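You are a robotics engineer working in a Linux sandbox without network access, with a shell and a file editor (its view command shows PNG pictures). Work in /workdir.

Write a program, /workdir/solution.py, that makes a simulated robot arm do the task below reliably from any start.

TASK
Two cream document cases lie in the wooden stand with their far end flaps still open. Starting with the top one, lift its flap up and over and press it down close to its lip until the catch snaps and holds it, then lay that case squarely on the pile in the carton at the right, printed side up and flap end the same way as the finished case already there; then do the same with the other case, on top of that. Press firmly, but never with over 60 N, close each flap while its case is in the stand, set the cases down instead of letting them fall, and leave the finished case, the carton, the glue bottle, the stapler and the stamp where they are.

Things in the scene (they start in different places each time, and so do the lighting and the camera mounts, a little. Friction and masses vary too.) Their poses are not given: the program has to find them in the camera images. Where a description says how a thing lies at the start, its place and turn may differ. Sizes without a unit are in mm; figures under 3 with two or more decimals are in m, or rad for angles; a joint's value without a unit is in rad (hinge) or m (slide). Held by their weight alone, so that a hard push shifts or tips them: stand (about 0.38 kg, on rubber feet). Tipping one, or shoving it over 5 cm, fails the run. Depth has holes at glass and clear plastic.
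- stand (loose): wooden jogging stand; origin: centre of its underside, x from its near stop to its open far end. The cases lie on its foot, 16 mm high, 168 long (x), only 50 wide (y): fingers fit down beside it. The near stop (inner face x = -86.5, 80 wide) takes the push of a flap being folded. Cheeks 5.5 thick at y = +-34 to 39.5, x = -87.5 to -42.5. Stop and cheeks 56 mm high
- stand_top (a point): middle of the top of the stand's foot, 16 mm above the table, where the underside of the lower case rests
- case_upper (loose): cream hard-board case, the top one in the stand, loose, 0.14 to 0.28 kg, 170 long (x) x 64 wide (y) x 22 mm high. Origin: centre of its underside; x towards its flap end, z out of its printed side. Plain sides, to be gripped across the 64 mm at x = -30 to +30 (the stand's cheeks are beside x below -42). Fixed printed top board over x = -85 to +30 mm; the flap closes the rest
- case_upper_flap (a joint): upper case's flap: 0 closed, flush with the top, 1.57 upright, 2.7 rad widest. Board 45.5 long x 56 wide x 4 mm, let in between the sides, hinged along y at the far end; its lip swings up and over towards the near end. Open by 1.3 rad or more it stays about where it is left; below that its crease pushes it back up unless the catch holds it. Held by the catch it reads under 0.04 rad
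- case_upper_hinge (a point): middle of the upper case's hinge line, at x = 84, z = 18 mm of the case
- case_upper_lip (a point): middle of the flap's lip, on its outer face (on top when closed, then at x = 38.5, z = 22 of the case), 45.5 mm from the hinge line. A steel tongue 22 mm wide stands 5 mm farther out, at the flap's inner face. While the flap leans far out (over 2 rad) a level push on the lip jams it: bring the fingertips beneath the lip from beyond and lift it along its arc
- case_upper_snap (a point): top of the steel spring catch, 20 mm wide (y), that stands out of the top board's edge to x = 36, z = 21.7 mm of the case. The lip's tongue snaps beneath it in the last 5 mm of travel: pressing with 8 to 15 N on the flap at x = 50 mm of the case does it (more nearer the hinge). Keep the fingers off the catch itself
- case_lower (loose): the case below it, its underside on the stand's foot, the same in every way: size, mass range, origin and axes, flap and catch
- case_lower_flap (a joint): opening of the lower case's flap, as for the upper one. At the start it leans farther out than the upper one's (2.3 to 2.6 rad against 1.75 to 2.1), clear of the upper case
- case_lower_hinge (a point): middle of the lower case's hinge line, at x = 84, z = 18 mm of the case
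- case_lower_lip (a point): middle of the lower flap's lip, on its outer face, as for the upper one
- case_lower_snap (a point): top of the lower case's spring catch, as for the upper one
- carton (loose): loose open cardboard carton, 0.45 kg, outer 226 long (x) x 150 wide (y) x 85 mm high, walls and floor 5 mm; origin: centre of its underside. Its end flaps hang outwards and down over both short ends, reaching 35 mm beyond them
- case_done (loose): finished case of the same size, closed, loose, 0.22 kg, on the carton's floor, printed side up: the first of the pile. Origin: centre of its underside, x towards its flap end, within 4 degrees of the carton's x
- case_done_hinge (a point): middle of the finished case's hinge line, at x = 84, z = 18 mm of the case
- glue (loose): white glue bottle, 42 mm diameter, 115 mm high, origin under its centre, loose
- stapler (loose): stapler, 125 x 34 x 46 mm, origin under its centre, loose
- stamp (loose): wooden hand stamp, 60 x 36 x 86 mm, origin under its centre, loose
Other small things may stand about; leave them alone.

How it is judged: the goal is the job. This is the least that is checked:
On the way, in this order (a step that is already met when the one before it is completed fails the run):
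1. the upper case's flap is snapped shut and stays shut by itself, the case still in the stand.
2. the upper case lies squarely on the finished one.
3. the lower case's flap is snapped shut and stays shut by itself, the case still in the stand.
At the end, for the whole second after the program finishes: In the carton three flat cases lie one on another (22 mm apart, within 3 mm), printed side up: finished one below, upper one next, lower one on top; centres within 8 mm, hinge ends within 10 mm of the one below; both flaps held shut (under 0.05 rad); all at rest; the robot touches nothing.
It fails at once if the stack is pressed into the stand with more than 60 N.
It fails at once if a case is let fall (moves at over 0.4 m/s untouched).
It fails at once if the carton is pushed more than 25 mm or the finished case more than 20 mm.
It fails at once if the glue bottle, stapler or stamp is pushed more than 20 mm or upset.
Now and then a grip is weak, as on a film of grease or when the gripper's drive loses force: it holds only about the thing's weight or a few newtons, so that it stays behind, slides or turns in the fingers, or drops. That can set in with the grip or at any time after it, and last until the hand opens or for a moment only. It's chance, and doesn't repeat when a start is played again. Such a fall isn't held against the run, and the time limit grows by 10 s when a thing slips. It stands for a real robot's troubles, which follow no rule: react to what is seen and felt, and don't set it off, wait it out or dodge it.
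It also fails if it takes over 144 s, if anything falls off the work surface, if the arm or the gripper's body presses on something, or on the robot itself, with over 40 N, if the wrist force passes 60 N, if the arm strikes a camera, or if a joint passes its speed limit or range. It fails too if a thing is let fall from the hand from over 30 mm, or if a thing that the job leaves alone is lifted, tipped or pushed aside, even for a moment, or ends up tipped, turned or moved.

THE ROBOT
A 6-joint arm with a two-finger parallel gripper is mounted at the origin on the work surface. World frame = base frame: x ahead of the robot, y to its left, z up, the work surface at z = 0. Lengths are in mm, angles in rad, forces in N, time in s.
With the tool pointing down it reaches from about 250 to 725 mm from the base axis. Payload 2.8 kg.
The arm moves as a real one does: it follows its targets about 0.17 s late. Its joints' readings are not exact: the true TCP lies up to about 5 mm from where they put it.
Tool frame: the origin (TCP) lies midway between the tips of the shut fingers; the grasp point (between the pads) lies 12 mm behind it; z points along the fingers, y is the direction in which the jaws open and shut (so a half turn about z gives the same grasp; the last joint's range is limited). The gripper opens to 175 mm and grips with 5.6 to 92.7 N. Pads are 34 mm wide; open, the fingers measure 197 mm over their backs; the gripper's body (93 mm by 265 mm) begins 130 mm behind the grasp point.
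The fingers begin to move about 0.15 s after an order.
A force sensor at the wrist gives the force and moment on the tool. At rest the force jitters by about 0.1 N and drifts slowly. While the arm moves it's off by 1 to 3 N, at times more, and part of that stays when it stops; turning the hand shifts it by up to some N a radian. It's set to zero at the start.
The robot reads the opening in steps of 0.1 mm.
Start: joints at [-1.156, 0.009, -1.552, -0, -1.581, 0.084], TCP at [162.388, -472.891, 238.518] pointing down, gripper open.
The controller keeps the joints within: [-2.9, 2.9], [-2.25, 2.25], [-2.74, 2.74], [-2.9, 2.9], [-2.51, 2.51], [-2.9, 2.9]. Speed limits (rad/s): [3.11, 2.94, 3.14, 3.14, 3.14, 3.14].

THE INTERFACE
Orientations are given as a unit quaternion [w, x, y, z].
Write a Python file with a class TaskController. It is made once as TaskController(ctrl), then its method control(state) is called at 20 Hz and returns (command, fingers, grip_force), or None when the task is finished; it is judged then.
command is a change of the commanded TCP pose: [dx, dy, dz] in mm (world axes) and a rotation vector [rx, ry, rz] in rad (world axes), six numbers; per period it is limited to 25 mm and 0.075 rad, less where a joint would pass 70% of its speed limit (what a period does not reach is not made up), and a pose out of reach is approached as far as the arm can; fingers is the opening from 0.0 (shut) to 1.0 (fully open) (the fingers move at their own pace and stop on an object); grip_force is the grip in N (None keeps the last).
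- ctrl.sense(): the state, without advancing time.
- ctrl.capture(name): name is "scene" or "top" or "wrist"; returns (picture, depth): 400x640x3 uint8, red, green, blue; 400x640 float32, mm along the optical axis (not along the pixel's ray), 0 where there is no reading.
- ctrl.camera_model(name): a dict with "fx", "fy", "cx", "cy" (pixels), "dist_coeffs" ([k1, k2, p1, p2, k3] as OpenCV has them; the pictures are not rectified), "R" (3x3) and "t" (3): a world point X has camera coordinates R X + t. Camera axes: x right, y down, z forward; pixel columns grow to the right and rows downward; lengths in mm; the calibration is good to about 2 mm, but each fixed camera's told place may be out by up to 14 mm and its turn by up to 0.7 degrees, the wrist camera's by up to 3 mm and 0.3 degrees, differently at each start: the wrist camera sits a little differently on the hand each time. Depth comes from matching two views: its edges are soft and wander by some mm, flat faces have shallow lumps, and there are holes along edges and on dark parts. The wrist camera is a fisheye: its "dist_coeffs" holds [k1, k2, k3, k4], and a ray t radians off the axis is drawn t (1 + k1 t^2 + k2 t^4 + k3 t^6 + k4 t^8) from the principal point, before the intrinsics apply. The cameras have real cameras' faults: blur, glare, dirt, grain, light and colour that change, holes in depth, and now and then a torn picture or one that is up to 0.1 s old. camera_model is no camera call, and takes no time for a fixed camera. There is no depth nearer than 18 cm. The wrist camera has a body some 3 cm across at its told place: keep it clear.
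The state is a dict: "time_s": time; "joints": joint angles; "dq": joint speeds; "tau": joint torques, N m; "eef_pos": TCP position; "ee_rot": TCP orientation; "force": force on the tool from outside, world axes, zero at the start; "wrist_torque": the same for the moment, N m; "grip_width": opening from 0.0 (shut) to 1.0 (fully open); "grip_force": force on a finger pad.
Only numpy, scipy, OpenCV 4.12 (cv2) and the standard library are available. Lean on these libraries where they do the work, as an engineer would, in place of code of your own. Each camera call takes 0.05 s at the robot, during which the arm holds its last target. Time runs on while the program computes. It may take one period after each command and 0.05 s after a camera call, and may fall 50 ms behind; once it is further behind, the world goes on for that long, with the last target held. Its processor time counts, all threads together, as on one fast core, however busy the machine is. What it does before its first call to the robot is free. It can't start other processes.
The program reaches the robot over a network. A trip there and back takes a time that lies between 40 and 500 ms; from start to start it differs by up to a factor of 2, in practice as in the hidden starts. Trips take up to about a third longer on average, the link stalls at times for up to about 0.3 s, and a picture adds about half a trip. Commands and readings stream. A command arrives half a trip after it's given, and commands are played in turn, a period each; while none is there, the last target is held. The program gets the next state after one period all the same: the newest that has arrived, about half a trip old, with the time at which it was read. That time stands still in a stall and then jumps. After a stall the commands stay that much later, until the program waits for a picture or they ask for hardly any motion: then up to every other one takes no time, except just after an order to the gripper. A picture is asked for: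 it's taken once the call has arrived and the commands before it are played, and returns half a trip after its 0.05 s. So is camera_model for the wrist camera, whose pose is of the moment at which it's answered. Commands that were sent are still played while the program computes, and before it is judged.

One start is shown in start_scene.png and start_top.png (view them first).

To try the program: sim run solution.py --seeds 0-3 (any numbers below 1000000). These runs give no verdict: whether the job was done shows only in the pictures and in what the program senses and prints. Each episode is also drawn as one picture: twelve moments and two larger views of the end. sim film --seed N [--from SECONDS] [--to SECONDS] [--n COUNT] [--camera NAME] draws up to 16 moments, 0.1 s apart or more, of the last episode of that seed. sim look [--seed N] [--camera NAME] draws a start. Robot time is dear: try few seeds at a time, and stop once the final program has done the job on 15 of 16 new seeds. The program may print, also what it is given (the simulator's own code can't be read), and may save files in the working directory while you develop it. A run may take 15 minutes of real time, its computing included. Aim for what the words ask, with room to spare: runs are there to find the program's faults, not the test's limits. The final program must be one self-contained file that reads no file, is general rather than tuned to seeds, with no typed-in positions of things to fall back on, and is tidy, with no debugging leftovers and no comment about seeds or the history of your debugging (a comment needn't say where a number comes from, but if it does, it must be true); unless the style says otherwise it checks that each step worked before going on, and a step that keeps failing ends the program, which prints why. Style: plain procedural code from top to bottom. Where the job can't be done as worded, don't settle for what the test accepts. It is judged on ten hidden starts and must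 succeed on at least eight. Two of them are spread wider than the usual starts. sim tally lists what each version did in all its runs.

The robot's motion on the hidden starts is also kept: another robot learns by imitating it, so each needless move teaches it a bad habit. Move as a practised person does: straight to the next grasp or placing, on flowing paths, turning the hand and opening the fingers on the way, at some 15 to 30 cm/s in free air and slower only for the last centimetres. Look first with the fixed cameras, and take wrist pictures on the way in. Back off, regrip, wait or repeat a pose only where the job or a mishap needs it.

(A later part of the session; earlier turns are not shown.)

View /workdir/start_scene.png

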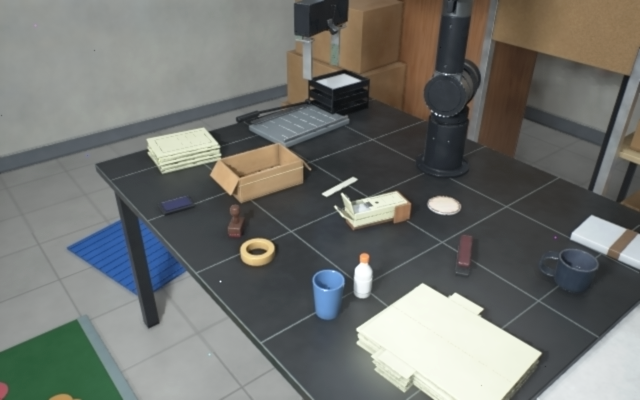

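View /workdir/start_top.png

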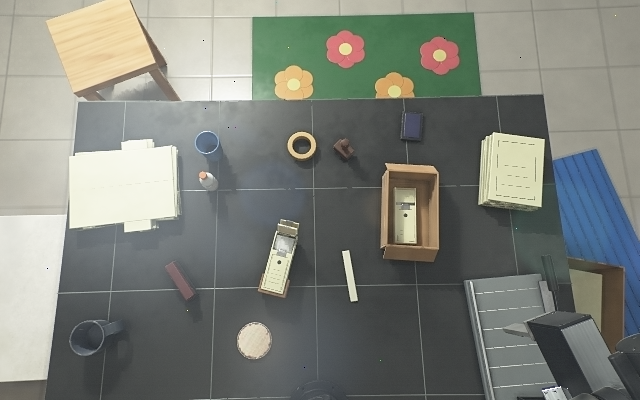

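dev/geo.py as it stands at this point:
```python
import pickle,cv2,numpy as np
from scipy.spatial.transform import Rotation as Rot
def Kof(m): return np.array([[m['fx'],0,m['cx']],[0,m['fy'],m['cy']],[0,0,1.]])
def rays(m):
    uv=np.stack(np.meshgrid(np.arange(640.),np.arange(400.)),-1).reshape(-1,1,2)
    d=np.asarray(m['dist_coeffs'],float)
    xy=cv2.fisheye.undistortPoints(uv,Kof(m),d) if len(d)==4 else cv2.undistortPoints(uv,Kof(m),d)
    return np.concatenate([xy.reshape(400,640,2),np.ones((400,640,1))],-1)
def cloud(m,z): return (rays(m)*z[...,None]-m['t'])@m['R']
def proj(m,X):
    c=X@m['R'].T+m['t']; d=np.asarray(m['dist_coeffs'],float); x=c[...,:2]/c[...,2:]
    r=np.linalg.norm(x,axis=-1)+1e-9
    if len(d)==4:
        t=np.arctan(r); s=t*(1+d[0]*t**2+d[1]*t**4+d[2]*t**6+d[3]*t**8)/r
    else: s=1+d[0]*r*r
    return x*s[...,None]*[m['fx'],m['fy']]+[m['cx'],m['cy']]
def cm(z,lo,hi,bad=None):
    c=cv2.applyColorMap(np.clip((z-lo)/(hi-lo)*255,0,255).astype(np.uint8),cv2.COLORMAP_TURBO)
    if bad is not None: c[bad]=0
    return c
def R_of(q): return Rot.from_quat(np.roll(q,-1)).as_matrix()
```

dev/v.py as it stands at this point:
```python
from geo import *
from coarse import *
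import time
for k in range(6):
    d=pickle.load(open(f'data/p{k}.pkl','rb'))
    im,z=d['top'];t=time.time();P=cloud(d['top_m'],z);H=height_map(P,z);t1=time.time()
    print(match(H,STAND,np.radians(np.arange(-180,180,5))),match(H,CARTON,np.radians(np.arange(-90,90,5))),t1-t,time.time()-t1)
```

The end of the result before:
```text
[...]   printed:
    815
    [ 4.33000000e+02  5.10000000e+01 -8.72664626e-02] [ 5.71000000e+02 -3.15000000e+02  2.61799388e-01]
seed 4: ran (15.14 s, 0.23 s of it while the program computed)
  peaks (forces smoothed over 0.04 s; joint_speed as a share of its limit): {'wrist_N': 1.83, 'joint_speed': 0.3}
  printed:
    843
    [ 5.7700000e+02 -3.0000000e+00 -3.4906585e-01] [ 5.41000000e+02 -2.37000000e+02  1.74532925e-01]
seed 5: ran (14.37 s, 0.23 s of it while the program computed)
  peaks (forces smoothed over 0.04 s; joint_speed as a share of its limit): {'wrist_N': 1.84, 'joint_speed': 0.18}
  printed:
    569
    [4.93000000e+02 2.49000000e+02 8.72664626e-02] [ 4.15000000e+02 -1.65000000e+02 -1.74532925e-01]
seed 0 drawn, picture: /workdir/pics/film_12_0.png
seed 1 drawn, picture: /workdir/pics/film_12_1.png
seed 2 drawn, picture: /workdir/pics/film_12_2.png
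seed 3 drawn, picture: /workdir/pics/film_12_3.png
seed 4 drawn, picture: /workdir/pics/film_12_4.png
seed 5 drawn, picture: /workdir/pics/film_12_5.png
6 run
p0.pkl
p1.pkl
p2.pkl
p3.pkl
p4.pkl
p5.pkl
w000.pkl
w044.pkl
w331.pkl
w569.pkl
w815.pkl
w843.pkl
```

```bash
cd /workdir; cat > dev/v.py <<'E'
from geo import *
L,pics=pickle.load(open('data/w000.pkl','rb'))
o=[]
for tag,(im,z),m,st,cmd in pics:
    if tag in('top','scene'):continue
    P=cloud(m,z)
    o.append(np.hstack([im[:,:,::-1],cm(P[...,2],-10,120,z==0)]))
    print(tag,cmd,st['eef_pos'],st['grip_width'])
cv2.imwrite('pics/a.png',np.vstack(o))
for st,cmd,f in L[::2]: print('%.2f'%st['time_s'],cmd.round(1),st['eef_pos'].round(1),st['force'].round(1),f,round(st['grip_width'],3))
E
python dev/v.py
```

View /workdir/pics/a.png

View /workdir/pics/film_12_0.png

```text
carton [ 4.11151922e+02 -2.50736482e+02  1.50000000e+02  1.74532925e-01] [ 410.74592079 -251.22448647  150.48700054] 0.9997484851949239
stand [ 4.51000000e+02  1.59000000e+02  1.40000000e+02 -2.61799388e-01] [451.03186749 158.39882961 140.40503648] 0.9997484851949239
shut [ 4.51000000e+02  1.59000000e+02  1.40000000e+02 -2.61799388e-01] [450.96890639 158.95263856 140.27246958] 0.0023322281925231506
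low [ 4.51000000e+02  1.59000000e+02  8.50000000e+01 -2.61799388e-01] [450.9689328  158.94477906  85.2503327 ] 0.5200868869326626
0.00 [ 162.6 -472.6  238.2   -1.2] [ 162.4 -472.8  238.2] [0. 0. 0.] 1.0 1.0
0.68 [ 166.2 -469.4  236.9   -1.2] [ 162.4 -472.9  238.3] [-0.  -0.1 -0. ] 1.0 1.0
0.78 [ 177.  -459.8  233.1   -1.2] [ 162.4 -472.9  238.3] [-0.1 -0.  -0. ] 1.0 1.0
0.88 [ 193.5 -445.   227.2   -1.1] [ 162.4 -472.9  238.3] [-0.1 -0.1 -0. ] 1.0 1.0
0.98 [ 211.3 -429.2  220.9   -1. ] [ 162.4 -472.8  238.3] [-0.  -0.1 -0. ] 1.0 1.0
1.08 [ 229.  -413.3  214.6   -0.9] [ 162.8 -472.7  238.3] [-0.8 -0.4 -0.1] 1.0 1.0
1.18 [ 246.8 -397.5  208.3   -0.8] [ 166.4 -469.6  237.2] [-1.4 -1.1  0.5] 1.0 1.0
1.27 [ 264.6 -381.6  202.    -0.7] [ 175.  -461.8  233.8] [-2.  -0.9  0.3] 1.0 1.0
1.38 [ 282.3 -365.7  195.7   -0.6] [ 190.7 -447.7  228.4] [-0.8  0.9 -0. ] 1.0 1.0
1.48 [ 300.1 -349.9  189.4   -0.5] [ 207.8 -432.8  222.8] [-1.1  0.2  0.3] 1.0 1.0
1.58 [ 317.9 -334.   183.1   -0.4] [ 225.4 -417.2  216.8] [-1.6  0.6  0.1] 1.0 1.0
1.68 [ 3.356e+02 -3.182e+02  1.768e+02 -3.000e-01] [ 243.2 -401.4  210.6] [-2.3 -0.2 -0.2] 1.0 1.0
1.78 [ 3.534e+02 -3.023e+02  1.705e+02 -2.000e-01] [ 261.  -385.6  204.3] [-3.6  0.3 -0.2] 1.0 1.0
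1.88 [ 3.712e+02 -2.864e+02  1.642e+02 -1.000e-01] [ 278.7 -369.7  198.1] [-2.5 -0.6 -0.3] 1.0 1.0
1.98 [ 388.7 -270.8  158.     0. ] [ 296.5 -353.9  191.7] [-3.1 -0.9 -0.2] 1.0 1.0
2.08 [ 4.029e+02 -2.581e+02  1.529e+02  1.000e-01] [ 314.3 -338.1  186. ] [-3.6 -0.8 -0.6] 1.0 1.0
2.18 [ 4.099e+02 -2.519e+02  1.505e+02  2.000e-01] [ 332.4 -322.5  181.1] [-4.5 -0.9 -0.1] 1.0 1.0
2.28 [ 4.112e+02 -2.507e+02  1.500e+02  2.000e-01] [ 350.2 -306.7  175.1] [-3.2 -0.3  0.2] 1.0 1.0
2.38 [ 4.112e+02 -2.507e+02  1.500e+02  2.000e-01] [ 368.  -290.8  168.8] [-4.4 -2.2 -0.3] 1.0 1.0
2.48 [ 4.112e+02 -2.507e+02  1.500e+02  2.000e-01] [ 384.1 -274.9  161.6] [-4.1 -1.9 -0.5] 1.0 1.0
2.58 [ 4.112e+02 -2.507e+02  1.500e+02  2.000e-01] [ 397.  -261.6  155.4] [-3.6 -1.1 -0.6] 1.0 1.0
3.49 [ 4.113e+02 -2.490e+02  1.500e+02  2.000e-01] [ 411.1 -250.8  150.3] [-4.8 -2.5 -0. ] 1.0 1.0
3.59 [ 4.123e+02 -2.392e+02  1.497e+02  2.000e-01] [ 411.1 -250.8  150.3] [-4.8 -2.4 -0.1] 1.0 1.0
3.69 [ 4.142e+02 -2.194e+02  1.492e+02  1.000e-01] [ 411.2 -250.8  150.3] [-4.8 -2.5 -0.2] 1.0 1.0
3.79 [ 4.166e+02 -1.949e+02  1.486e+02  1.000e-01] [ 411.1 -250.8  150.3] [-4.8 -2.6 -0.1] 1.0 1.0
3.89 [ 4.19e+02 -1.70e+02  1.48e+02  1.00e-01] [ 411.3 -250.5  150.3] [-4.9 -2.9 -0.2] 1.0 1.0
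3.99 [ 4.214e+02 -1.452e+02  1.474e+02  1.000e-01] [ 412.4 -248.1  150.1] [-4.8 -3.8  0.5] 1.0 1.0
4.09 [ 423.8 -120.4  146.8    0. ] [ 413.2 -238.2  149.2] [-4.7 -3.8 -0.2] 1.0 1.0
4.19 [426.2 -95.5 146.2   0. ] [ 414.8 -221.3  148.9] [-4.3 -4.2 -0. ] 1.0 1.0
4.29 [428.7 -70.7 145.6  -0. ] [ 417.3 -199.5  148.7] [-4.8 -2.8  0. ] 1.0 1.0
4.39 [431.1 -45.9 145.   -0. ] [ 420.  -175.5  148.4] [-5.1 -1.8 -0.3] 1.0 1.0
4.49 [ 4.335e+02 -2.100e+01  1.444e+02 -1.000e-01] [ 422.6 -150.8  148. ] [-4.2 -1.9 -0.4] 1.0 1.0
4.59 [ 4.359e+02  3.800e+00  1.438e+02 -1.000e-01] [ 425.2 -126.   147.4] [-4.2 -2.2 -0.7] 1.0 1.0
4.68 [ 4.383e+02  2.860e+01  1.432e+02 -1.000e-01] [ 427.4 -103.2  146.9] [-4.7 -3.4  0.2] 1.0 1.0
4.79 [ 4.407e+02  5.350e+01  1.426e+02 -1.000e-01] [429.8 -76.3 146.3] [-4.6 -2.  -0.6] 1.0 1.0
4.89 [ 4.432e+02  7.830e+01  1.420e+02 -2.000e-01] [432.  -51.4 145.7] [-4.2 -2.   0.1] 1.0 1.0
4.99 [ 4.456e+02  1.031e+02  1.414e+02 -2.000e-01] [434.5 -26.5 145.4] [-3.2 -1.6  0. ] 1.0 1.0
5.09 [ 4.479e+02  1.276e+02  1.408e+02 -2.000e-01] [435.9  -1.7 144.7] [-4.9 -1.7 -1.1] 1.0 1.0
5.19 [ 4.499e+02  1.475e+02  1.403e+02 -2.000e-01] [437.8  23.  143.8] [-4.4 -2.8 -0.3] 1.0 1.0
5.28 [ 4.508e+02  1.572e+02  1.400e+02 -3.000e-01] [440.   45.7 143.3] [-3.6 -2.  -0.4] 1.0 1.0
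5.39 [ 4.51e+02  1.59e+02  1.40e+02 -3.00e-01] [442.6  72.6 142.7] [-4.2 -1.  -0.8] 1.0 1.0
5.49 [ 4.51e+02  1.59e+02  1.40e+02 -3.00e-01] [445.   97.3 142.1] [-4.1 -1.8  0.4] 1.0 1.0
5.59 [ 4.51e+02  1.59e+02  1.40e+02 -3.00e-01] [447.2 121.  141.5] [-4.4 -0.   0.4] 1.0 1.0
5.69 [ 4.51e+02  1.59e+02  1.40e+02 -3.00e-01] [448.8 140.2 140.8] [-3.5  0.2  0.5] 1.0 1.0
6.62 [ 4.51e+02  1.59e+02  1.40e+02 -3.00e-01] [451.  158.9 140.3] [-3.7 -0.9 -0.2] 0.0 1.0
6.72 [ 4.51e+02  1.59e+02  1.40e+02 -3.00e-01] [451.  158.9 140.3] [-3.7 -1.  -0.2] 0.0 1.0
6.81 [ 4.51e+02  1.59e+02  1.40e+02 -3.00e-01] [451.  158.9 140.3] [-3.7 -1.  -0.2] 0.0 1.0
6.92 [ 4.51e+02  1.59e+02  1.40e+02 -3.00e-01] [451.  159.  140.3] [-3.8 -1.  -0.2] 0.0 1.0
7.02 [ 4.51e+02  1.59e+02  1.40e+02 -3.00e-01] [451.  158.9 140.3] [-3.7 -0.9 -0.2] 0.0 1.0
7.12 [ 4.51e+02  1.59e+02  1.40e+02 -3.00e-01] [451.  159.  140.3] [-3.7 -0.9 -0.2] 0.0 0.921
7.22 [ 4.51e+02  1.59e+02  1.40e+02 -3.00e-01] [451.  159.  140.3] [-3.8 -0.9 -0.2] 0.0 0.784
7.32 [ 4.51e+02  1.59e+02  1.40e+02 -3.00e-01] [451.  159.  140.3] [-3.7 -0.9 -0.2] 0.0 0.641
7.42 [ 4.51e+02  1.59e+02  1.40e+02 -3.00e-01] [451.  158.9 140.3] [-3.8 -0.9 -0.3] 0.0 0.497
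7.52 [ 4.51e+02  1.59e+02  1.40e+02 -3.00e-01] [451.  159.  140.3] [-3.7 -1.  -0.2] 0.0 0.352
7.61 [ 4.51e+02  1.59e+02  1.40e+02 -3.00e-01] [451.  159.  140.3] [-3.7 -0.9 -0.2] 0.0 0.219
7.71 [ 4.51e+02  1.59e+02  1.40e+02 -3.00e-01] [451.  159.  140.3] [-3.7 -0.9 -0.2] 0.0 0.075
7.82 [ 4.51e+02  1.59e+02  1.40e+02 -3.00e-01] [451.  159.  140.3] [-3.7 -0.8 -0.2] 0.0 0.008
7.92 [ 4.51e+02  1.59e+02  1.40e+02 -3.00e-01] [451.  159.  140.3] [-3.7 -0.8 -0.2] 0.0 0.002
8.02 [ 4.51e+02  1.59e+02  1.40e+02 -3.00e-01] [451.  159.  140.3] [-3.7 -0.9 -0.2] 0.0 0.002
8.12 [ 4.51e+02  1.59e+02  1.40e+02 -3.00e-01] [451.  159.  140.3] [-3.7 -0.9 -0.2] 0.0 0.002
8.21 [ 4.51e+02  1.59e+02  1.40e+02 -3.00e-01] [451.  158.9 140.3] [-3.7 -0.9 -0.1] 0.0 0.002
8.32 [ 4.51e+02  1.59e+02  1.40e+02 -3.00e-01] [451.  159.  140.3] [-3.7 -0.8 -0.2] 0.0 0.002
8.41 [ 4.51e+02  1.59e+02  1.40e+02 -3.00e-01] [451.  158.9 140.3] [-3.7 -0.9 -0.2] 0.0 0.002
8.52 [ 4.51e+02  1.59e+02  1.40e+02 -3.00e-01] [451.  159.  140.3] [-3.7 -0.9 -0.3] 0.0 0.002
9.93 [ 4.510e+02  1.590e+02  1.384e+02 -3.000e-01] [451.  159.  140.3] [-3.8 -0.9 -0.2] 0.52 0.002
10.03 [ 4.510e+02  1.590e+02  1.298e+02 -3.000e-01] [451.  159.  140.3] [-3.7 -1.  -0.2] 0.52 0.002
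10.13 [ 4.510e+02  1.590e+02  1.125e+02 -3.000e-01] [451.  159.  140.3] [-3.6 -1.  -0.2] 0.52 0.002
10.22 [ 4.51e+02  1.59e+02  9.52e+01 -3.00e-01] [451.  159.  140.3] [-3.7 -0.9 -0.1] 0.52 0.002
10.33 [ 4.51e+02  1.59e+02  8.66e+01 -3.00e-01] [451.1 159.  140.3] [-3.8 -1.1 -0.1] 0.52 0.002
10.43 [ 4.51e+02  1.59e+02  8.50e+01 -3.00e-01] [452.6 159.7 139.6] [-3.4 -0.9  1.3] 0.52 0.092
10.53 [ 4.51e+02  1.59e+02  8.50e+01 -3.00e-01] [453.4 160.  132.4] [-3.4 -1.2  2.1] 0.52 0.23
10.63 [ 4.51e+02  1.59e+02  8.50e+01 -3.00e-01] [452.4 159.6 117.2] [-3.  -2.   0.2] 0.52 0.374
10.73 [ 4.51e+02  1.59e+02  8.50e+01 -3.00e-01] [451.1 159.  101.1] [-3.5 -1.4 -1.2] 0.52 0.494
10.83 [ 4.51e+02  1.59e+02  8.50e+01 -3.00e-01] [450.4 158.7  90.7] [-4.  -1.2 -1.4] 0.52 0.517
10.93 [ 4.51e+02  1.59e+02  8.50e+01 -3.00e-01] [450.7 158.8  86.9] [-3.7 -1.2 -1. ] 0.52 0.519
11.03 [ 4.51e+02  1.59e+02  8.50e+01 -3.00e-01] [451.3 159.1  86.2] [-3.6 -1.1 -0.3] 0.52 0.52
11.13 [ 4.51e+02  1.59e+02  8.50e+01 -3.00e-01] [451.4 159.1  86. ] [-3.8 -1.2 -0.2] 0.52 0.52
11.23 [ 4.51e+02  1.59e+02  8.50e+01 -3.00e-01] [451.3 159.1  85.8] [-3.9 -1.  -0.3] 0.52 0.52
```

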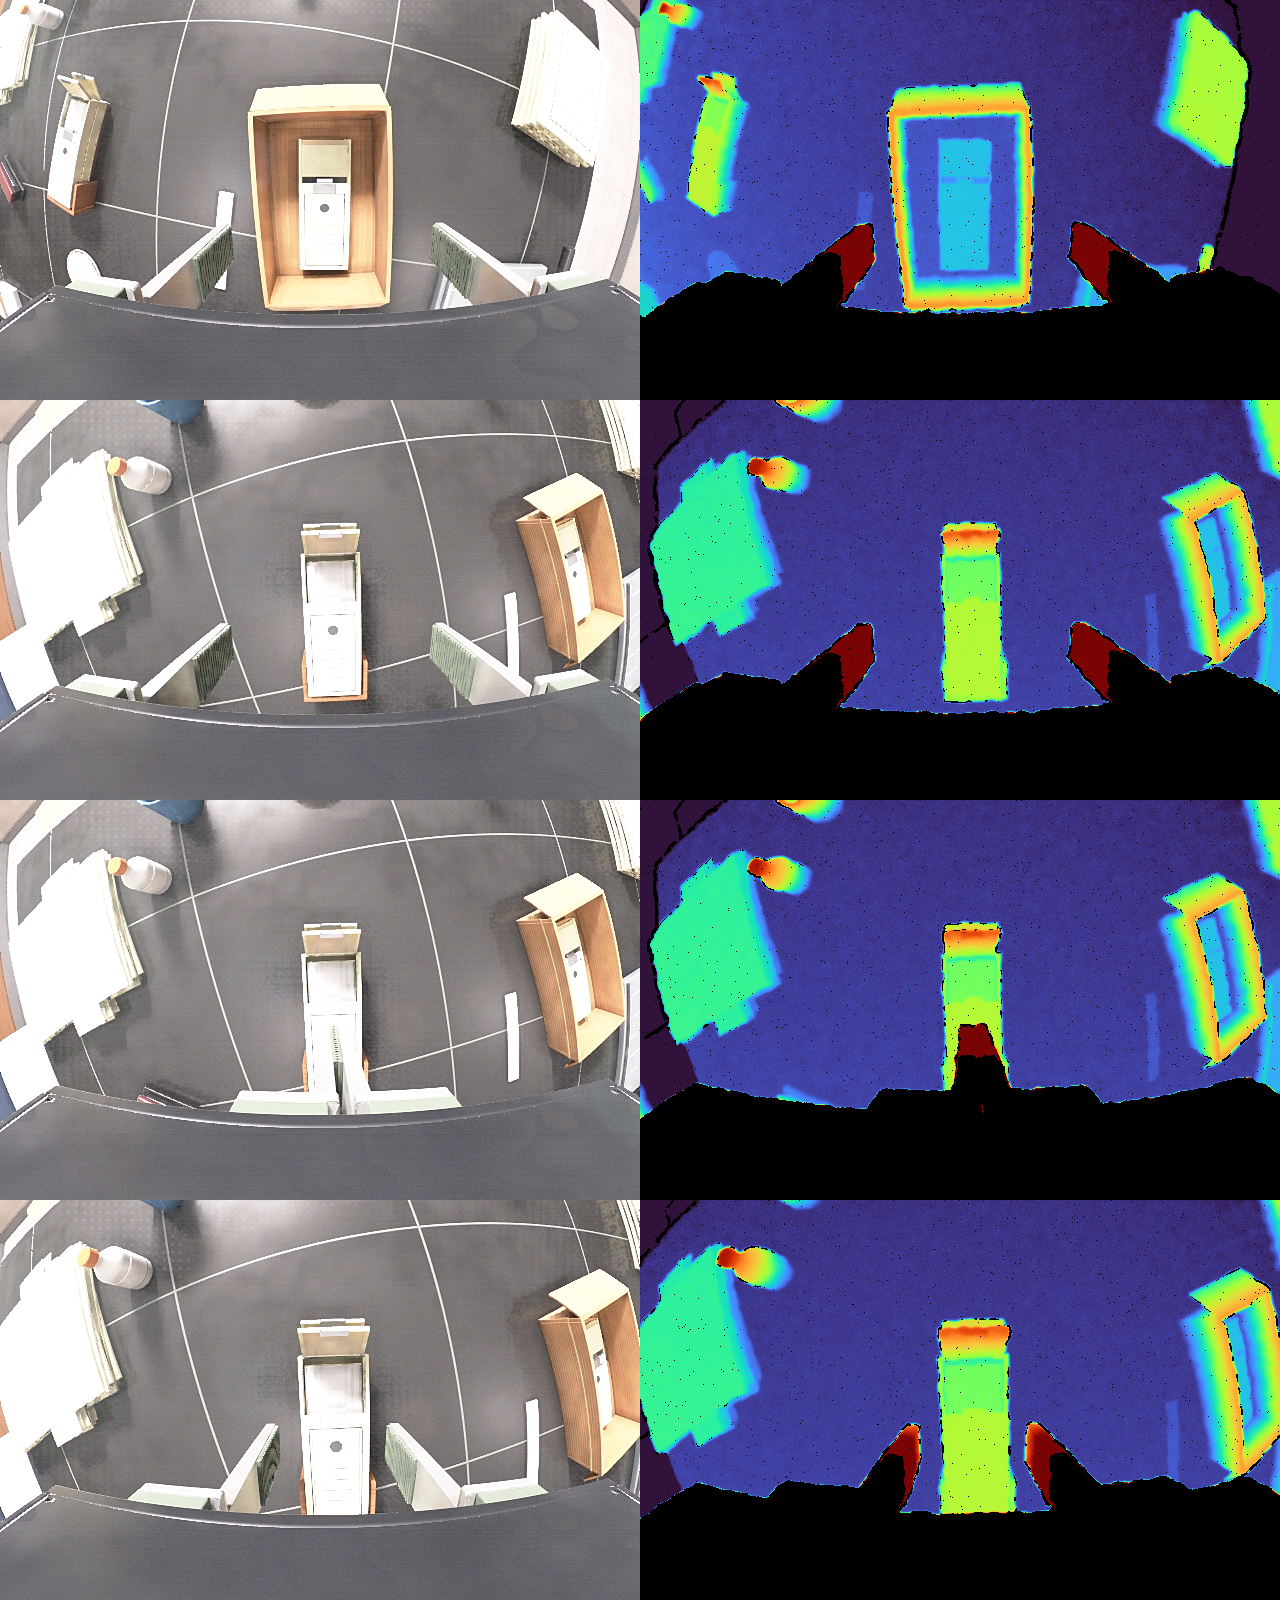

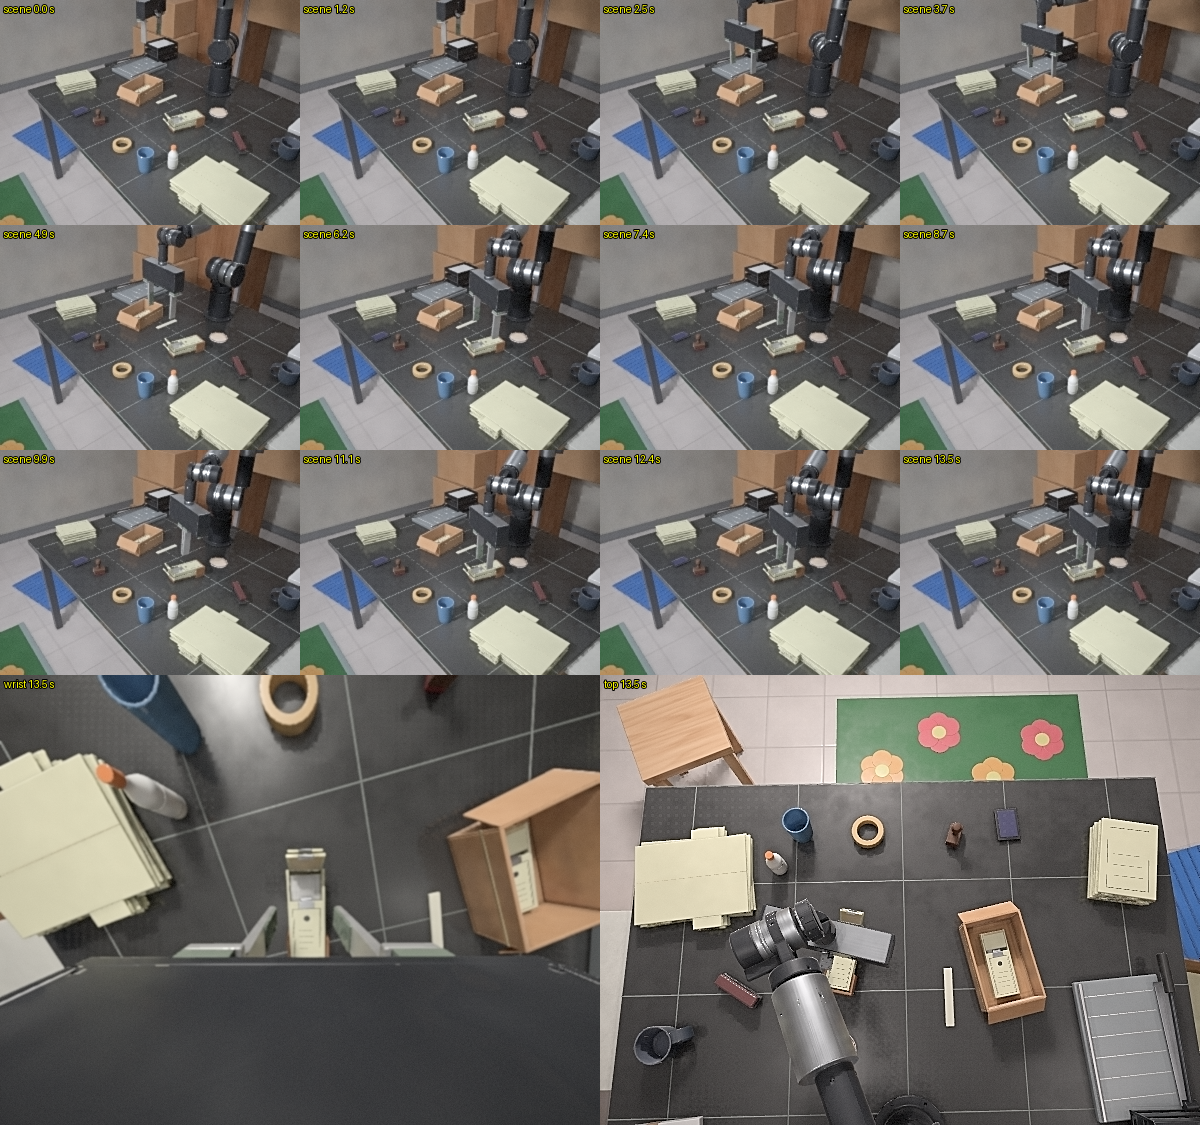

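```bash
cd /workdir; cat > dev/v.py <<'E'
from geo import *
import glob
def ortho(im,m,F,z,s=2.5,xr=(-110,140),yr=50):
    u,v=np.meshgrid(np.arange(xr[1],xr[0],-1/s),np.arange(yr,-yr,-1/s),indexing='ij')
    X=np.stack([F[0]+np.cos(F[3])*u-np.sin(F[3])*v,F[1]+np.sin(F[3])*u+np.cos(F[3])*v,u*0+z],-1)
    p=proj(m,X).astype(np.float32)
    return cv2.remap(im,p[...,0],p[...,1],cv2.INTER_CUBIC)
o=[[],[]];fg=[]
for f in sorted(glob.glob('data/w*.pkl')):
    L,pics=pickle.load(open(f,'rb'))
    for tag,(im,z),m,st,cmd in pics:
        P=cloud(m,z)
        if tag=='carton': o[0].append(ortho(im[:,:,::-1],m,cmd,27))
        if tag=='stand': o[1].append(ortho(im[:,:,::-1],m,cmd,60))
        if tag=='shut': fg.append(cv2.resize(im[210:320,295:385,::-1],None,fx=2.77,fy=2.77,interpolation=cv2.INTER_CUBIC))
        if tag in('carton','stand','low'):
            d=P[...,:2]-cmd[:2];u=d@[np.cos(cmd[3]),np.sin(cmd[3])];v=d@[-np.sin(cmd[3]),np.cos(cmd[3])]
            top=(abs(u+20)<25)&(abs(v)<14)&(z>0)&(P[...,2]<75)
            tb=(abs(u)<120)&(abs(v)<130)&(z>0)&(P[...,2]<12)
            print(f,tag,np.median(P[top][:,2]).round(1),P[top][:,2].std().round(2),np.median(P[tb][:,2]).round(1),(st['eef_pos']-cmd[:3]).round(1))
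a=np.vstack([np.hstack(x) for x in o]);b=np.hstack(fg);b=cv2.resize(b,(a.shape[1],b.shape[0]))
cv2.imwrite('pics/a.png',np.vstack([a,b]))
E
python dev/v.py
```

View /workdir/pics/a.png

```text
data/w000.pkl carton 24.5 0.79 1.3 [-0.4 -0.5  0.5]
data/w000.pkl stand 58.3 0.74 -2.6 [ 0.  -0.6  0.4]
data/w000.pkl low 58.5 0.69 -2.6 [-0.  -0.1  0.3]
data/w044.pkl carton 23.8 0.79 0.9 [-0.4 -0.5  0.6]
data/w044.pkl stand 58.0 0.74 -2.8 [ 0.1 -0.6  0.4]
data/w044.pkl low 57.8 0.67 -2.9 [-0.  -0.1  0.3]
data/w331.pkl carton 24.0 0.8 0.9 [-0.2 -0.3  0.5]
data/w331.pkl stand 58.4 5.67 -2.1 [ 0.1 -0.5  0.3]
data/w331.pkl low 58.5 9.51 -2.2 [ 0.  -0.2  0.3]
data/w569.pkl carton 25.5 0.8 2.5 [-0.3 -0.5  0.4]
data/w569.pkl stand 58.3 0.75 -2.1 [ 0.2 -0.4  0.5]
data/w569.pkl low 58.3 0.67 -2.2 [ 0.  -0.   0.4]
data/w815.pkl carton 23.4 0.77 0.5 [-0.2 -0.5  0.7]
data/w815.pkl stand 58.9 0.75 -1.9 [-0.1 -0.5  0.2]
data/w815.pkl low 59.0 0.68 -2.1 [-0.  -0.   0.3]
data/w843.pkl carton 19.8 0.8 -3.2 [-0.3 -0.4  0.5]
data/w843.pkl stand 54.3 0.75 -6.5 [ 0.  -0.6  0.3]
data/w843.pkl low 54.5 0.69 -6.6 [ 0.  -0.   0.4]
```

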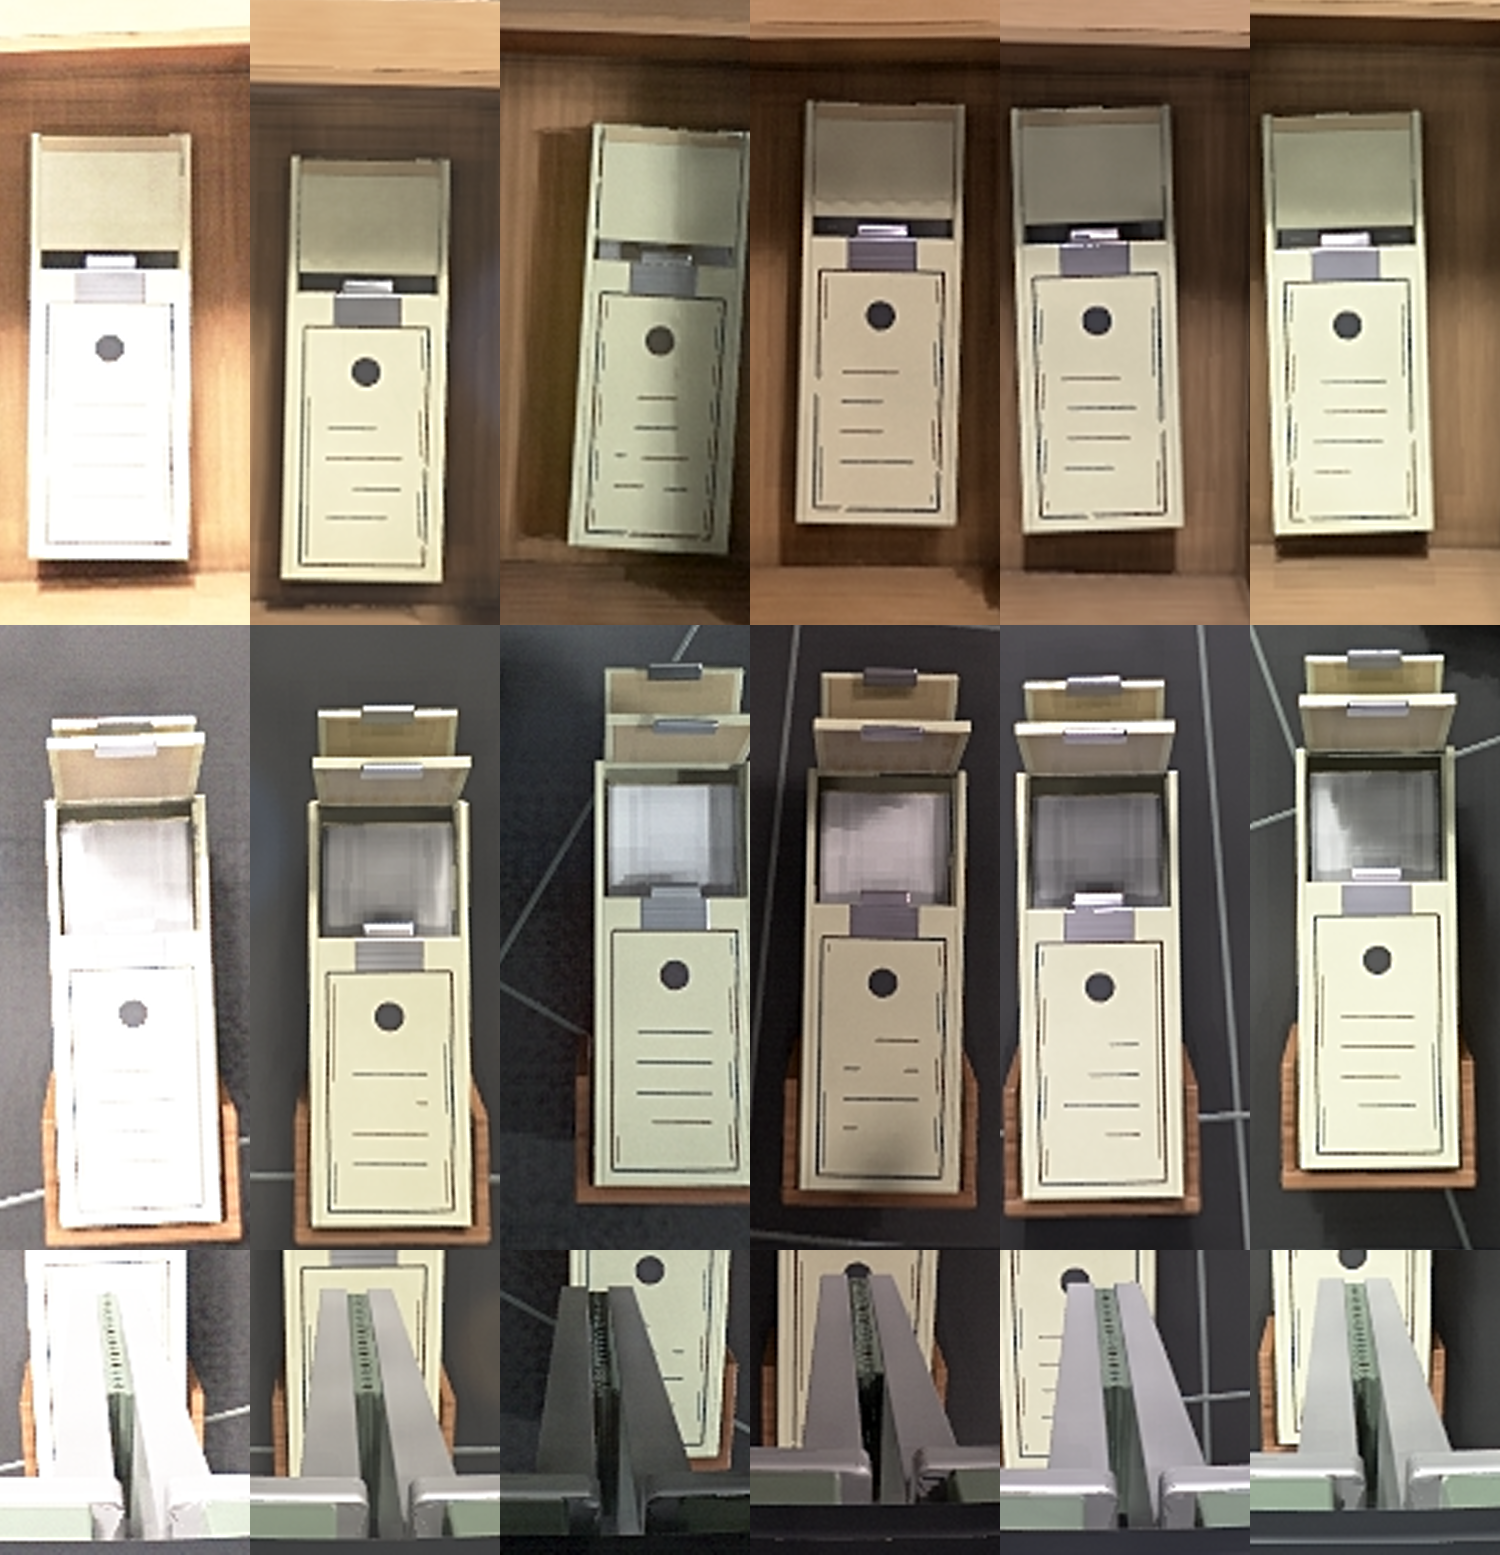

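```bash
cd /workdir; cat > dev/k.py <<'E'
from geo import *
import glob
from scipy.optimize import least_squares
np.set_printoptions(suppress=True,precision=2,linewidth=170)
Q=[];X=[];RR=[]
for f in sorted(glob.glob('data/w*.pkl')):
    L,pics=pickle.load(open(f,'rb'))
    for st,c,_ in L[::4]: Q.append(st['joints']);X.append(st['eef_pos']);RR.append(R_of(st['ee_rot']))
    print(L[-1][0]['joints'],L[-1][1])
Q=np.array(Q);X=np.array(X);RR=np.array(RR)
r=X[:,0]*np.cos(Q[:,0])+X[:,1]*np.sin(Q[:,0]);lat=-X[:,0]*np.sin(Q[:,0])+X[:,1]*np.cos(Q[:,0])
print(lat.min(),lat.max())
for s2 in(1,-1):
  for s3 in (1,-1):
    a=s2*Q[:,1];b=a+s3*Q[:,2]
    W=np.c_[r,X[:,2]];zr=np.c_[RR[:,0,2]*np.cos(Q[:,0])+RR[:,1,2]*np.sin(Q[:,0]),RR[:,2,2]]
    def f(p): return (np.c_[p[0]+p[2]*np.sin(a)+p[3]*np.sin(b)+p[4]*np.cos(b),p[1]+p[2]*np.cos(a)+p[3]*np.cos(b)-p[4]*np.sin(b)]+p[5]*zr-W).ravel()
    s=least_squares(f,[0,300,400,400,0,300]);print(s2,s3,s.x,s.fun.std())
# fingers
for f in sorted(glob.glob('data/w*.pkl')):
    L,pics=pickle.load(open(f,'rb'))
    for tag,(im,z),m,st,cmd in pics:
        if tag not in('carton','stand','shut','low'):continue
        P=(cloud(m,z)-st['eef_pos'])@R_of(st['ee_rot']);w=st['grip_width']*87.5
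        if tag=='shut':
            ok=(z>0)&(P[...,2]<-15)&(P[...,2]>-45)&(abs(P[...,0]-17)<9)&(abs(P[...,1])<7);print(f,'front',np.median(P[ok][:,0]).round(2));continue
        o=[]
        for sg in(1,-1):
            ok=(z>0)&(P[...,2]<-12)&(P[...,2]>-45)&(abs(P[...,0])<10)&(abs(P[...,1]*sg-w)<8)
            o.append(np.median(P[ok][:,1])-sg*w)
            ok=(z>0)&(P[...,2]<-12)&(P[...,2]>-45)&(abs(P[...,0]-17)<10)&(abs(P[...,1]*sg-w-5)<9)
            o.append(np.percentile(P[ok][:,0],80))
        print(f,tag,np.array(o))
E
python dev/k.py
```

```text
[ 0.43  0.01 -1.86  0.   -1.27  0.69] [451.   159.    85.    -0.26]
[ 0.48  0.06 -1.82  0.   -1.27  0.48] [457. 189.  85.  -0.]
[ 0.67 -0.02 -1.9   0.   -1.27  0.14] [391.   255.    85.     0.52]
[ 0.54  0.22 -1.64  0.   -1.28  0.46] [493.   249.    85.     0.09]
[ 0.21 -0.11 -1.98  0.   -1.27  0.3 ] [433.    51.    85.    -0.09]
[ 0.07  0.28 -1.56  0.   -1.3   0.42] [577.    -3.    85.    -0.35]
-41.73515783101219 -41.6983528473739
1 1 [521.83 631.09 199.43  23.    82.45 745.63] 26.51042829496407
1 -1 [ -0.   289.03 351.39 495.29   0.01 406.89] 0.00046090067256904157
-1 1 [ 992.24 1022.72 -345.12  493.28  116.84  566.97] 8.489080503163908
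-1 -1 [ 485.44  689.14 -344.13    3.43   -3.52  191.96] 29.41301029967839
data/w000.pkl carton [-0.34 14.95  0.28 14.94]
data/w000.pkl stand [-0.3  14.6  -0.19 14.5 ]
data/w000.pkl front 14.55
data/w000.pkl low [ 0.47 15.12  0.71 14.37]
data/w044.pkl carton [ 0.08 14.81 -0.07 15.72]
data/w044.pkl stand [-0.16 14.62 -0.5  14.6 ]
data/w044.pkl front 14.41
data/w044.pkl low [-0.08 14.47  0.34 15.05]
data/w331.pkl carton [-2.63 15.51 -2.83 15.36]
data/w331.pkl stand [-2.58 15.39 -2.62 15.18]
data/w331.pkl front 15.38
data/w331.pkl low [-2.47 15.37 -2.03 15.69]
data/w569.pkl carton [-0.38 18.96  0.85 19.36]
data/w569.pkl stand [-0.32 18.56  0.83 18.63]
data/w569.pkl front 19.04
data/w569.pkl low [ 0.14 18.49  0.83 19.11]
data/w815.pkl carton [-0.42 16.12 -0.92 16.6 ]
data/w815.pkl stand [-1.03 15.9  -0.82 16.04]
data/w815.pkl front 16.09
data/w815.pkl low [-0.61 16.69 -0.39 16.71]
data/w843.pkl carton [-0.37 17.6  -0.77 16.96]
data/w843.pkl stand [-0.61 17.   -1.11 16.76]
data/w843.pkl front 17.21
data/w843.pkl low [-0.58 17.   -0.07 17.02]
```

```bash
cd /workdir; cat > dev/vision.py <<'E'
from types import SimpleNamespace

import cv2
import numpy as np
from scipy.spatial.transform import Rotation

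def pixel_rays(model):
    """Each pixel's ray in camera axes, scaled to a depth of 1."""
    pixels = np.dstack(np.meshgrid(np.arange(640.0), np.arange(400.0))).reshape(-1, 1, 2)
    matrix = np.array([[model["fx"], 0, model["cx"]], [0, model["fy"], model["cy"]], [0, 0, 1]])
    coeffs = np.asarray(model["dist_coeffs"], float)
    undistort = cv2.fisheye.undistortPoints if len(coeffs) == 4 else cv2.undistortPoints
    flat = undistort(pixels, matrix, coeffs).reshape(400, 640, 2)
    return np.dstack([flat, np.ones((400, 640))]).astype(np.float32)


def make_view(model, rays, picture, depth, axes, eye):
    """A wrist picture with its 3D points, for a camera with these axes at this place."""
    points = (rays * depth[..., None]) @ axes.T.astype(np.float32) + eye.astype(np.float32)
    points[depth <= 0] = np.nan
    shade = np.log(cv2.cvtColor(picture, cv2.COLOR_RGB2GRAY).astype(np.float32) + 12)
    return SimpleNamespace(model=model, rays=rays, axes=axes, eye=eye, points=points, depth=depth, shade=shade)


def sample(view, image, places):
    """The image's values where these 3D places (rows x columns x 3) appear in the fisheye picture."""
    model = view.model
    seen = (places - view.eye) @ view.axes
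    off_axis = np.hypot(seen[..., 0], seen[..., 1]) + 1e-9
    angle = np.arctan2(off_axis, seen[..., 2])
    scale = angle * np.polyval([*model["dist_coeffs"][::-1], 1], angle ** 2) / off_axis
    columns = seen[..., 0] * scale * model["fx"] + model["cx"]
    rows = seen[..., 1] * scale * model["fy"] + model["cy"]
    return cv2.remap(image, columns.astype(np.float32), rows.astype(np.float32), cv2.INTER_LINEAR,
                     borderMode=cv2.BORDER_REPLICATE)


def dark_spots(view):
    """Pixels (row, column) that are darker than all round them at the printed dot's size, best first."""
    shade = cv2.GaussianBlur(view.shade, (0, 0), 1.5)
    depth = cv2.medianBlur(view.depth, 5)
    depth = np.where(depth > 0, depth, cv2.dilate(depth, np.ones((15, 15))))
    radius = 1.7 * DOT_RADIUS * view.model["fx"] / np.maximum(depth * np.linalg.norm(view.rays, axis=2), 150)
    rows, columns = np.indices(shade.shape, np.float32)
    ring = [cv2.remap(shade, columns + radius * np.cos(a), rows + radius * np.sin(a), cv2.INTER_LINEAR)
            for a in np.arange(8, dtype=np.float32) * np.float32(np.pi / 4)]
    contrast = np.min(ring, axis=0) - shade
    peaks = (contrast > 0.12) & (contrast == cv2.dilate(contrast, np.ones((11, 11)))) & (depth > 0)
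    order = np.argsort(-contrast[peaks])
    return np.argwhere(peaks)[order], depth[peaks][order]


def fit_plane(points):
    """Centre, upward normal and roughness of the plane through most of the points."""
    for _ in range(3):
        centre = points.mean(axis=0)
        normal = np.linalg.eigh(np.cov(points.T))[1][:, 0]
        errors = (points - centre) @ normal
        points = points[abs(errors) <= 2.5 * errors.std()]
    return centre, normal * np.sign(normal[2]), errors.std()


def plane_axes(normal, ahead):
    """Axes (as columns) with z along the normal and x as near as can be to `ahead`."""
    side = np.cross(normal, ahead)
    side /= np.linalg.norm(side)
    return np.column_stack([np.cross(side, normal), side, normal])


def best_turn(view, centre, axes, turns):
    """Turn the axes about the dot until a case's outline and print fit best; gives the axes and the fit, up to 1."""
    heights = ((view.points - centre.astype(np.float32)) @ axes[:, 2].astype(np.float32))
    cos, sin = np.cos(turns)[:, None, None], np.sin(turns)[:, None, None]
    along, across = cos * axes[:, 0] + sin * axes[:, 1], cos * axes[:, 1] - sin * axes[:, 0]

    def pair(image, xs, y):
        x, y = np.tile(xs, 2)[:, None], np.repeat([y, -y], len(xs))[:, None]
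        return sample(view, image, centre + x * along + y * across)

    def brighter(light, dark):
        return np.tanh((light - dark) / 0.25).mean(axis=1)

    whole, board, slit = np.linspace(-80, 80, 21), np.linspace(-76, 16, 16), np.array([33.0, 35.0])
    outline = brighter(pair(view.shade, whole, 30.3), pair(view.shade, whole, 33.7))
    beside_frame = np.minimum(pair(view.shade, board, 29.0), pair(view.shade, board, 20.5))
    frame = brighter(beside_frame, pair(view.shade, board, 26.2))
    flap_end = brighter(pair(view.shade, -slit, 19), pair(view.shade, slit, 19))
    on_top = (abs(pair(heights, board, 22)) < 4).mean(axis=1)
    off_top = 1 - (abs(pair(heights, whole, 44)) < 4).mean(axis=1)
    fit = 0.25 * (outline + frame) + 0.1 * flap_end + 0.4 * on_top * off_top
    best = fit.argmax()
    return np.column_stack([along[best, 0], across[best, 0], axes[:, 2]]), fit[best]


def centre_on_dot(view, centre, axes):
    """Move the centre, within its plane, to the middle of the printed dot."""
    grid = np.dstack(np.meshgrid(*[np.linspace(-9, 9, 31)] * 2))
    for _ in range(2):
        patch = sample(view, view.shade, centre + grid @ axes[:, :2].T)
        dark, light = np.percentile(patch, [10, 60])
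        weights = (patch <= (dark + light) / 2) & (np.linalg.norm(grid, axis=2) < 9)
        centre = centre + axes[:, :2] @ grid[weights].mean(axis=0)
    return centre


def find_cases(view, near, within):
    """The cases, printed side up, whose dots are seen this close to a place; the best fit first."""
    cloud = view.points[::2, ::2].reshape(-1, 3)
    cloud = cloud[np.linalg.norm(cloud[:, :2] - near[:2].astype(np.float32), axis=1) < within + 100]
    pixels, depths = dark_spots(view)
    sights = view.rays[pixels[:, 0], pixels[:, 1]] @ view.axes.T
    spots = view.eye + sights * depths[:, None]
    cases = []
    for spot in spots[np.linalg.norm(spots[:, :2] - near[:2], axis=1) < within][:8]:
        around = cloud[np.linalg.norm(cloud - spot, axis=1) < 24]
        if len(around) < 80:
            continue
        middle, normal, roughness = fit_plane(around)
        if roughness > 1.8 or normal[2] < 0.5:
            continue
        sight = spot - view.eye
        axes = plane_axes(normal, [1.0, 0, 0])
        centre = centre_on_dot(view, view.eye + sight * ((middle - view.eye) @ normal) / (sight @ normal), axes)
        axes, fit = best_turn(view, centre, axes, np.radians(np.arange(0, 360, 1.5)))
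        local = (cloud - centre) @ axes
        board = (abs(local[:, 0] + 26) < 48) & (abs(local[:, 1]) < 22) & (abs(local[:, 2]) < 6)
        if fit < 0.25 or board.sum() < 80:
            continue
        middle, normal, _ = fit_plane(cloud[board])
        sight = centre - view.eye
        centre = view.eye + sight * ((middle - view.eye) @ normal) / (sight @ normal)
        axes, fit = best_turn(view, centre, plane_axes(normal, axes[:, 0]), np.radians(np.arange(-3, 3, 0.15)))
        local = (cloud - centre) @ axes
        flap = local[(abs(local[:, 0] - 58) < 15) & (abs(local[:, 1]) < 18) & (local[:, 2] > -22), 2]
        shut = len(flap) > 20 and np.mean(abs(flap) < 3.5) > 0.8
        cases.append(SimpleNamespace(centre=centre, axes=axes, fit=fit, shut=shut))
    return sorted(cases, key=lambda case: -case.fit)
DOT_RADIUS=5.75
E
cat > dev/v.py <<'E'
from geo import *
from vision import *
import glob,time
cv2.setNumThreads(1)
np.set_printoptions(suppress=True,precision=2,linewidth=170)
ry=None
for f in sorted(glob.glob('data/w*.pkl')):
    L,pics=pickle.load(open(f,'rb'))
    for tag,(im,z),m,st,cmd in pics:
        if tag not in('carton','stand','low'):continue
        if ry is None: ry=pixel_rays(m)
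        t=time.process_time()
        v=make_view(m,ry,im,z,m['R'].T,-m['R'].T@m['t'])
        cs=find_cases(v,cmd,60);t=time.process_time()-t
        cs=find_cases(v,cmd,600)
        print(f,tag,round(t,3),*[(c.centre,Rot.from_matrix(c.axes).as_euler('ZYX',True),round(float(c.fit),2),bool(c.shut)) for c in cs])
E
OMP_NUM_THREADS=1 python dev/v.py | sed 's/array//g'
```

```text
data/w000.pkl carton 0.044 (([ 410.41, -244.53,   24.42]), ([8.85, 0.11, 0.67]), 0.75, True) (([439.57, 161.26,  60.74]), ([-12.9 ,   0.3 ,   0.19]), 0.67, False)
data/w000.pkl stand 0.037 (([434.87, 160.02,  58.27]), ([-13.65,   0.3 ,   0.04]), 0.67, False)
data/w000.pkl low 0.051 (([434.83, 158.9 ,  58.52]), ([-11.85,   0.44,  -0.01]), 0.68, False)
data/w044.pkl carton 0.042 (([ 479.77, -193.89,   23.77]), ([24.  ,  0.28, -0.27]), 0.85, True) (([445.88, 184.09,  57.54]), ([0.15, 0.05, 0.18]), 0.81, False)
data/w044.pkl stand 0.04 (([439.69, 183.34,  57.82]), ([ 1.2 ,  0.5 , -0.17]), 0.82, False) (([ 472.4 , -195.  ,   25.84]), ([23.54,  0.6 , -0.27]), 0.71, True) (([ 511.87, -194.9 ,   24.82]), ([8.92, 1.29, 0.21]), 0.29, False) (([ 497.87, -162.72,   25.29]), ([49.54,  0.82,  0.52]), 0.28, False)
data/w044.pkl low 0.038 (([439.62, 182.53,  57.83]), ([-0.6 ,  0.39, -0.21]), 0.76, False) (([ 472.57, -195.17,   26.19]), ([23.55,  0.32,  2.3 ]), 0.4, True) (([ 511.66, -194.39,   25.02]), ([19.58,  0.96,  2.35]), 0.23, False)
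data/w331.pkl carton 0.049 (([ 560.6 , -210.18,   23.87]), ([ 5.7 ,  0.3 , -0.32]), 0.82, True)
data/w331.pkl stand 0.037 (([400.63, 237.68,  58.38]), ([30.75,  0.42,  0.38]), 0.84, False)
data/w331.pkl low 0.049 (([400.9 , 236.57,  58.43]), ([28.8 ,  0.55, -0.01]), 0.71, False)
data/w569.pkl carton 0.043 (([ 418.07, -167.75,   25.34]), ([-12.45,   0.28,  -0.1 ]), 0.79, True) (([495.74, 243.91,  59.  ]), ([ 3.6 ,  0.33, -0.08]), 0.77, False)
data/w569.pkl stand 0.048 (([489.81, 245.76,  58.19]), ([ 4.95,  0.46, -0.03]), 0.77, False)
data/w569.pkl low 0.042 (([490.19, 244.9 ,  58.17]), ([2.85, 0.41, 0.02]), 0.65, False)
data/w815.pkl carton 0.05 (([ 569.08, -303.67,   23.3 ]), ([17.56,  0.48,  0.75]), 0.84, True) (([431.72,  65.45,  60.32]), ([-3.9 ,  0.65, -0.37]), 0.75, False)
data/w815.pkl stand 0.037 (([428.73,  61.69,  58.82]), ([-5.1 ,  0.29,  0.2 ]), 0.82, False) (([ 564.92, -307.59,   23.59]), ([17.55,  0.22,  0.72]), 0.38, True)
data/w815.pkl low 0.038 (([428.51,  60.43,  58.92]), ([-5.09,  0.41,  0.24]), 0.81, False) (([ 338.78, -105.97,    0.54]), ([169.08,  -0.17,   9.19]), 0.27, False)
data/w843.pkl carton 0.048 (([ 537.66, -226.21,   19.76]), ([11.85,  0.33,  0.33]), 0.84, True) (([583.89,  -4.06,  53.91]), ([-19.2 ,   0.34,   0.31]), 0.83, False)
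data/w843.pkl stand 0.034 (([ 533.7 , -227.58,   20.45]), ([11.55,  0.37,  0.11]), 0.86, True) (([581.19,  -5.51,  54.15]), ([-18.45,   0.4 ,  -0.1 ]), 0.84, False)
data/w843.pkl low 0.039 (([ 534.27, -228.69,   20.77]), ([11.7 ,  0.12,  0.52]), 0.89, True) (([580.86,  -6.53,  54.3 ]), ([-18.3 ,   0.5 ,  -0.22]), 0.81, False) (([ 565.61, -201.8 ,   20.14]), ([29.47,  0.72,  0.08]), 0.33, False)
```

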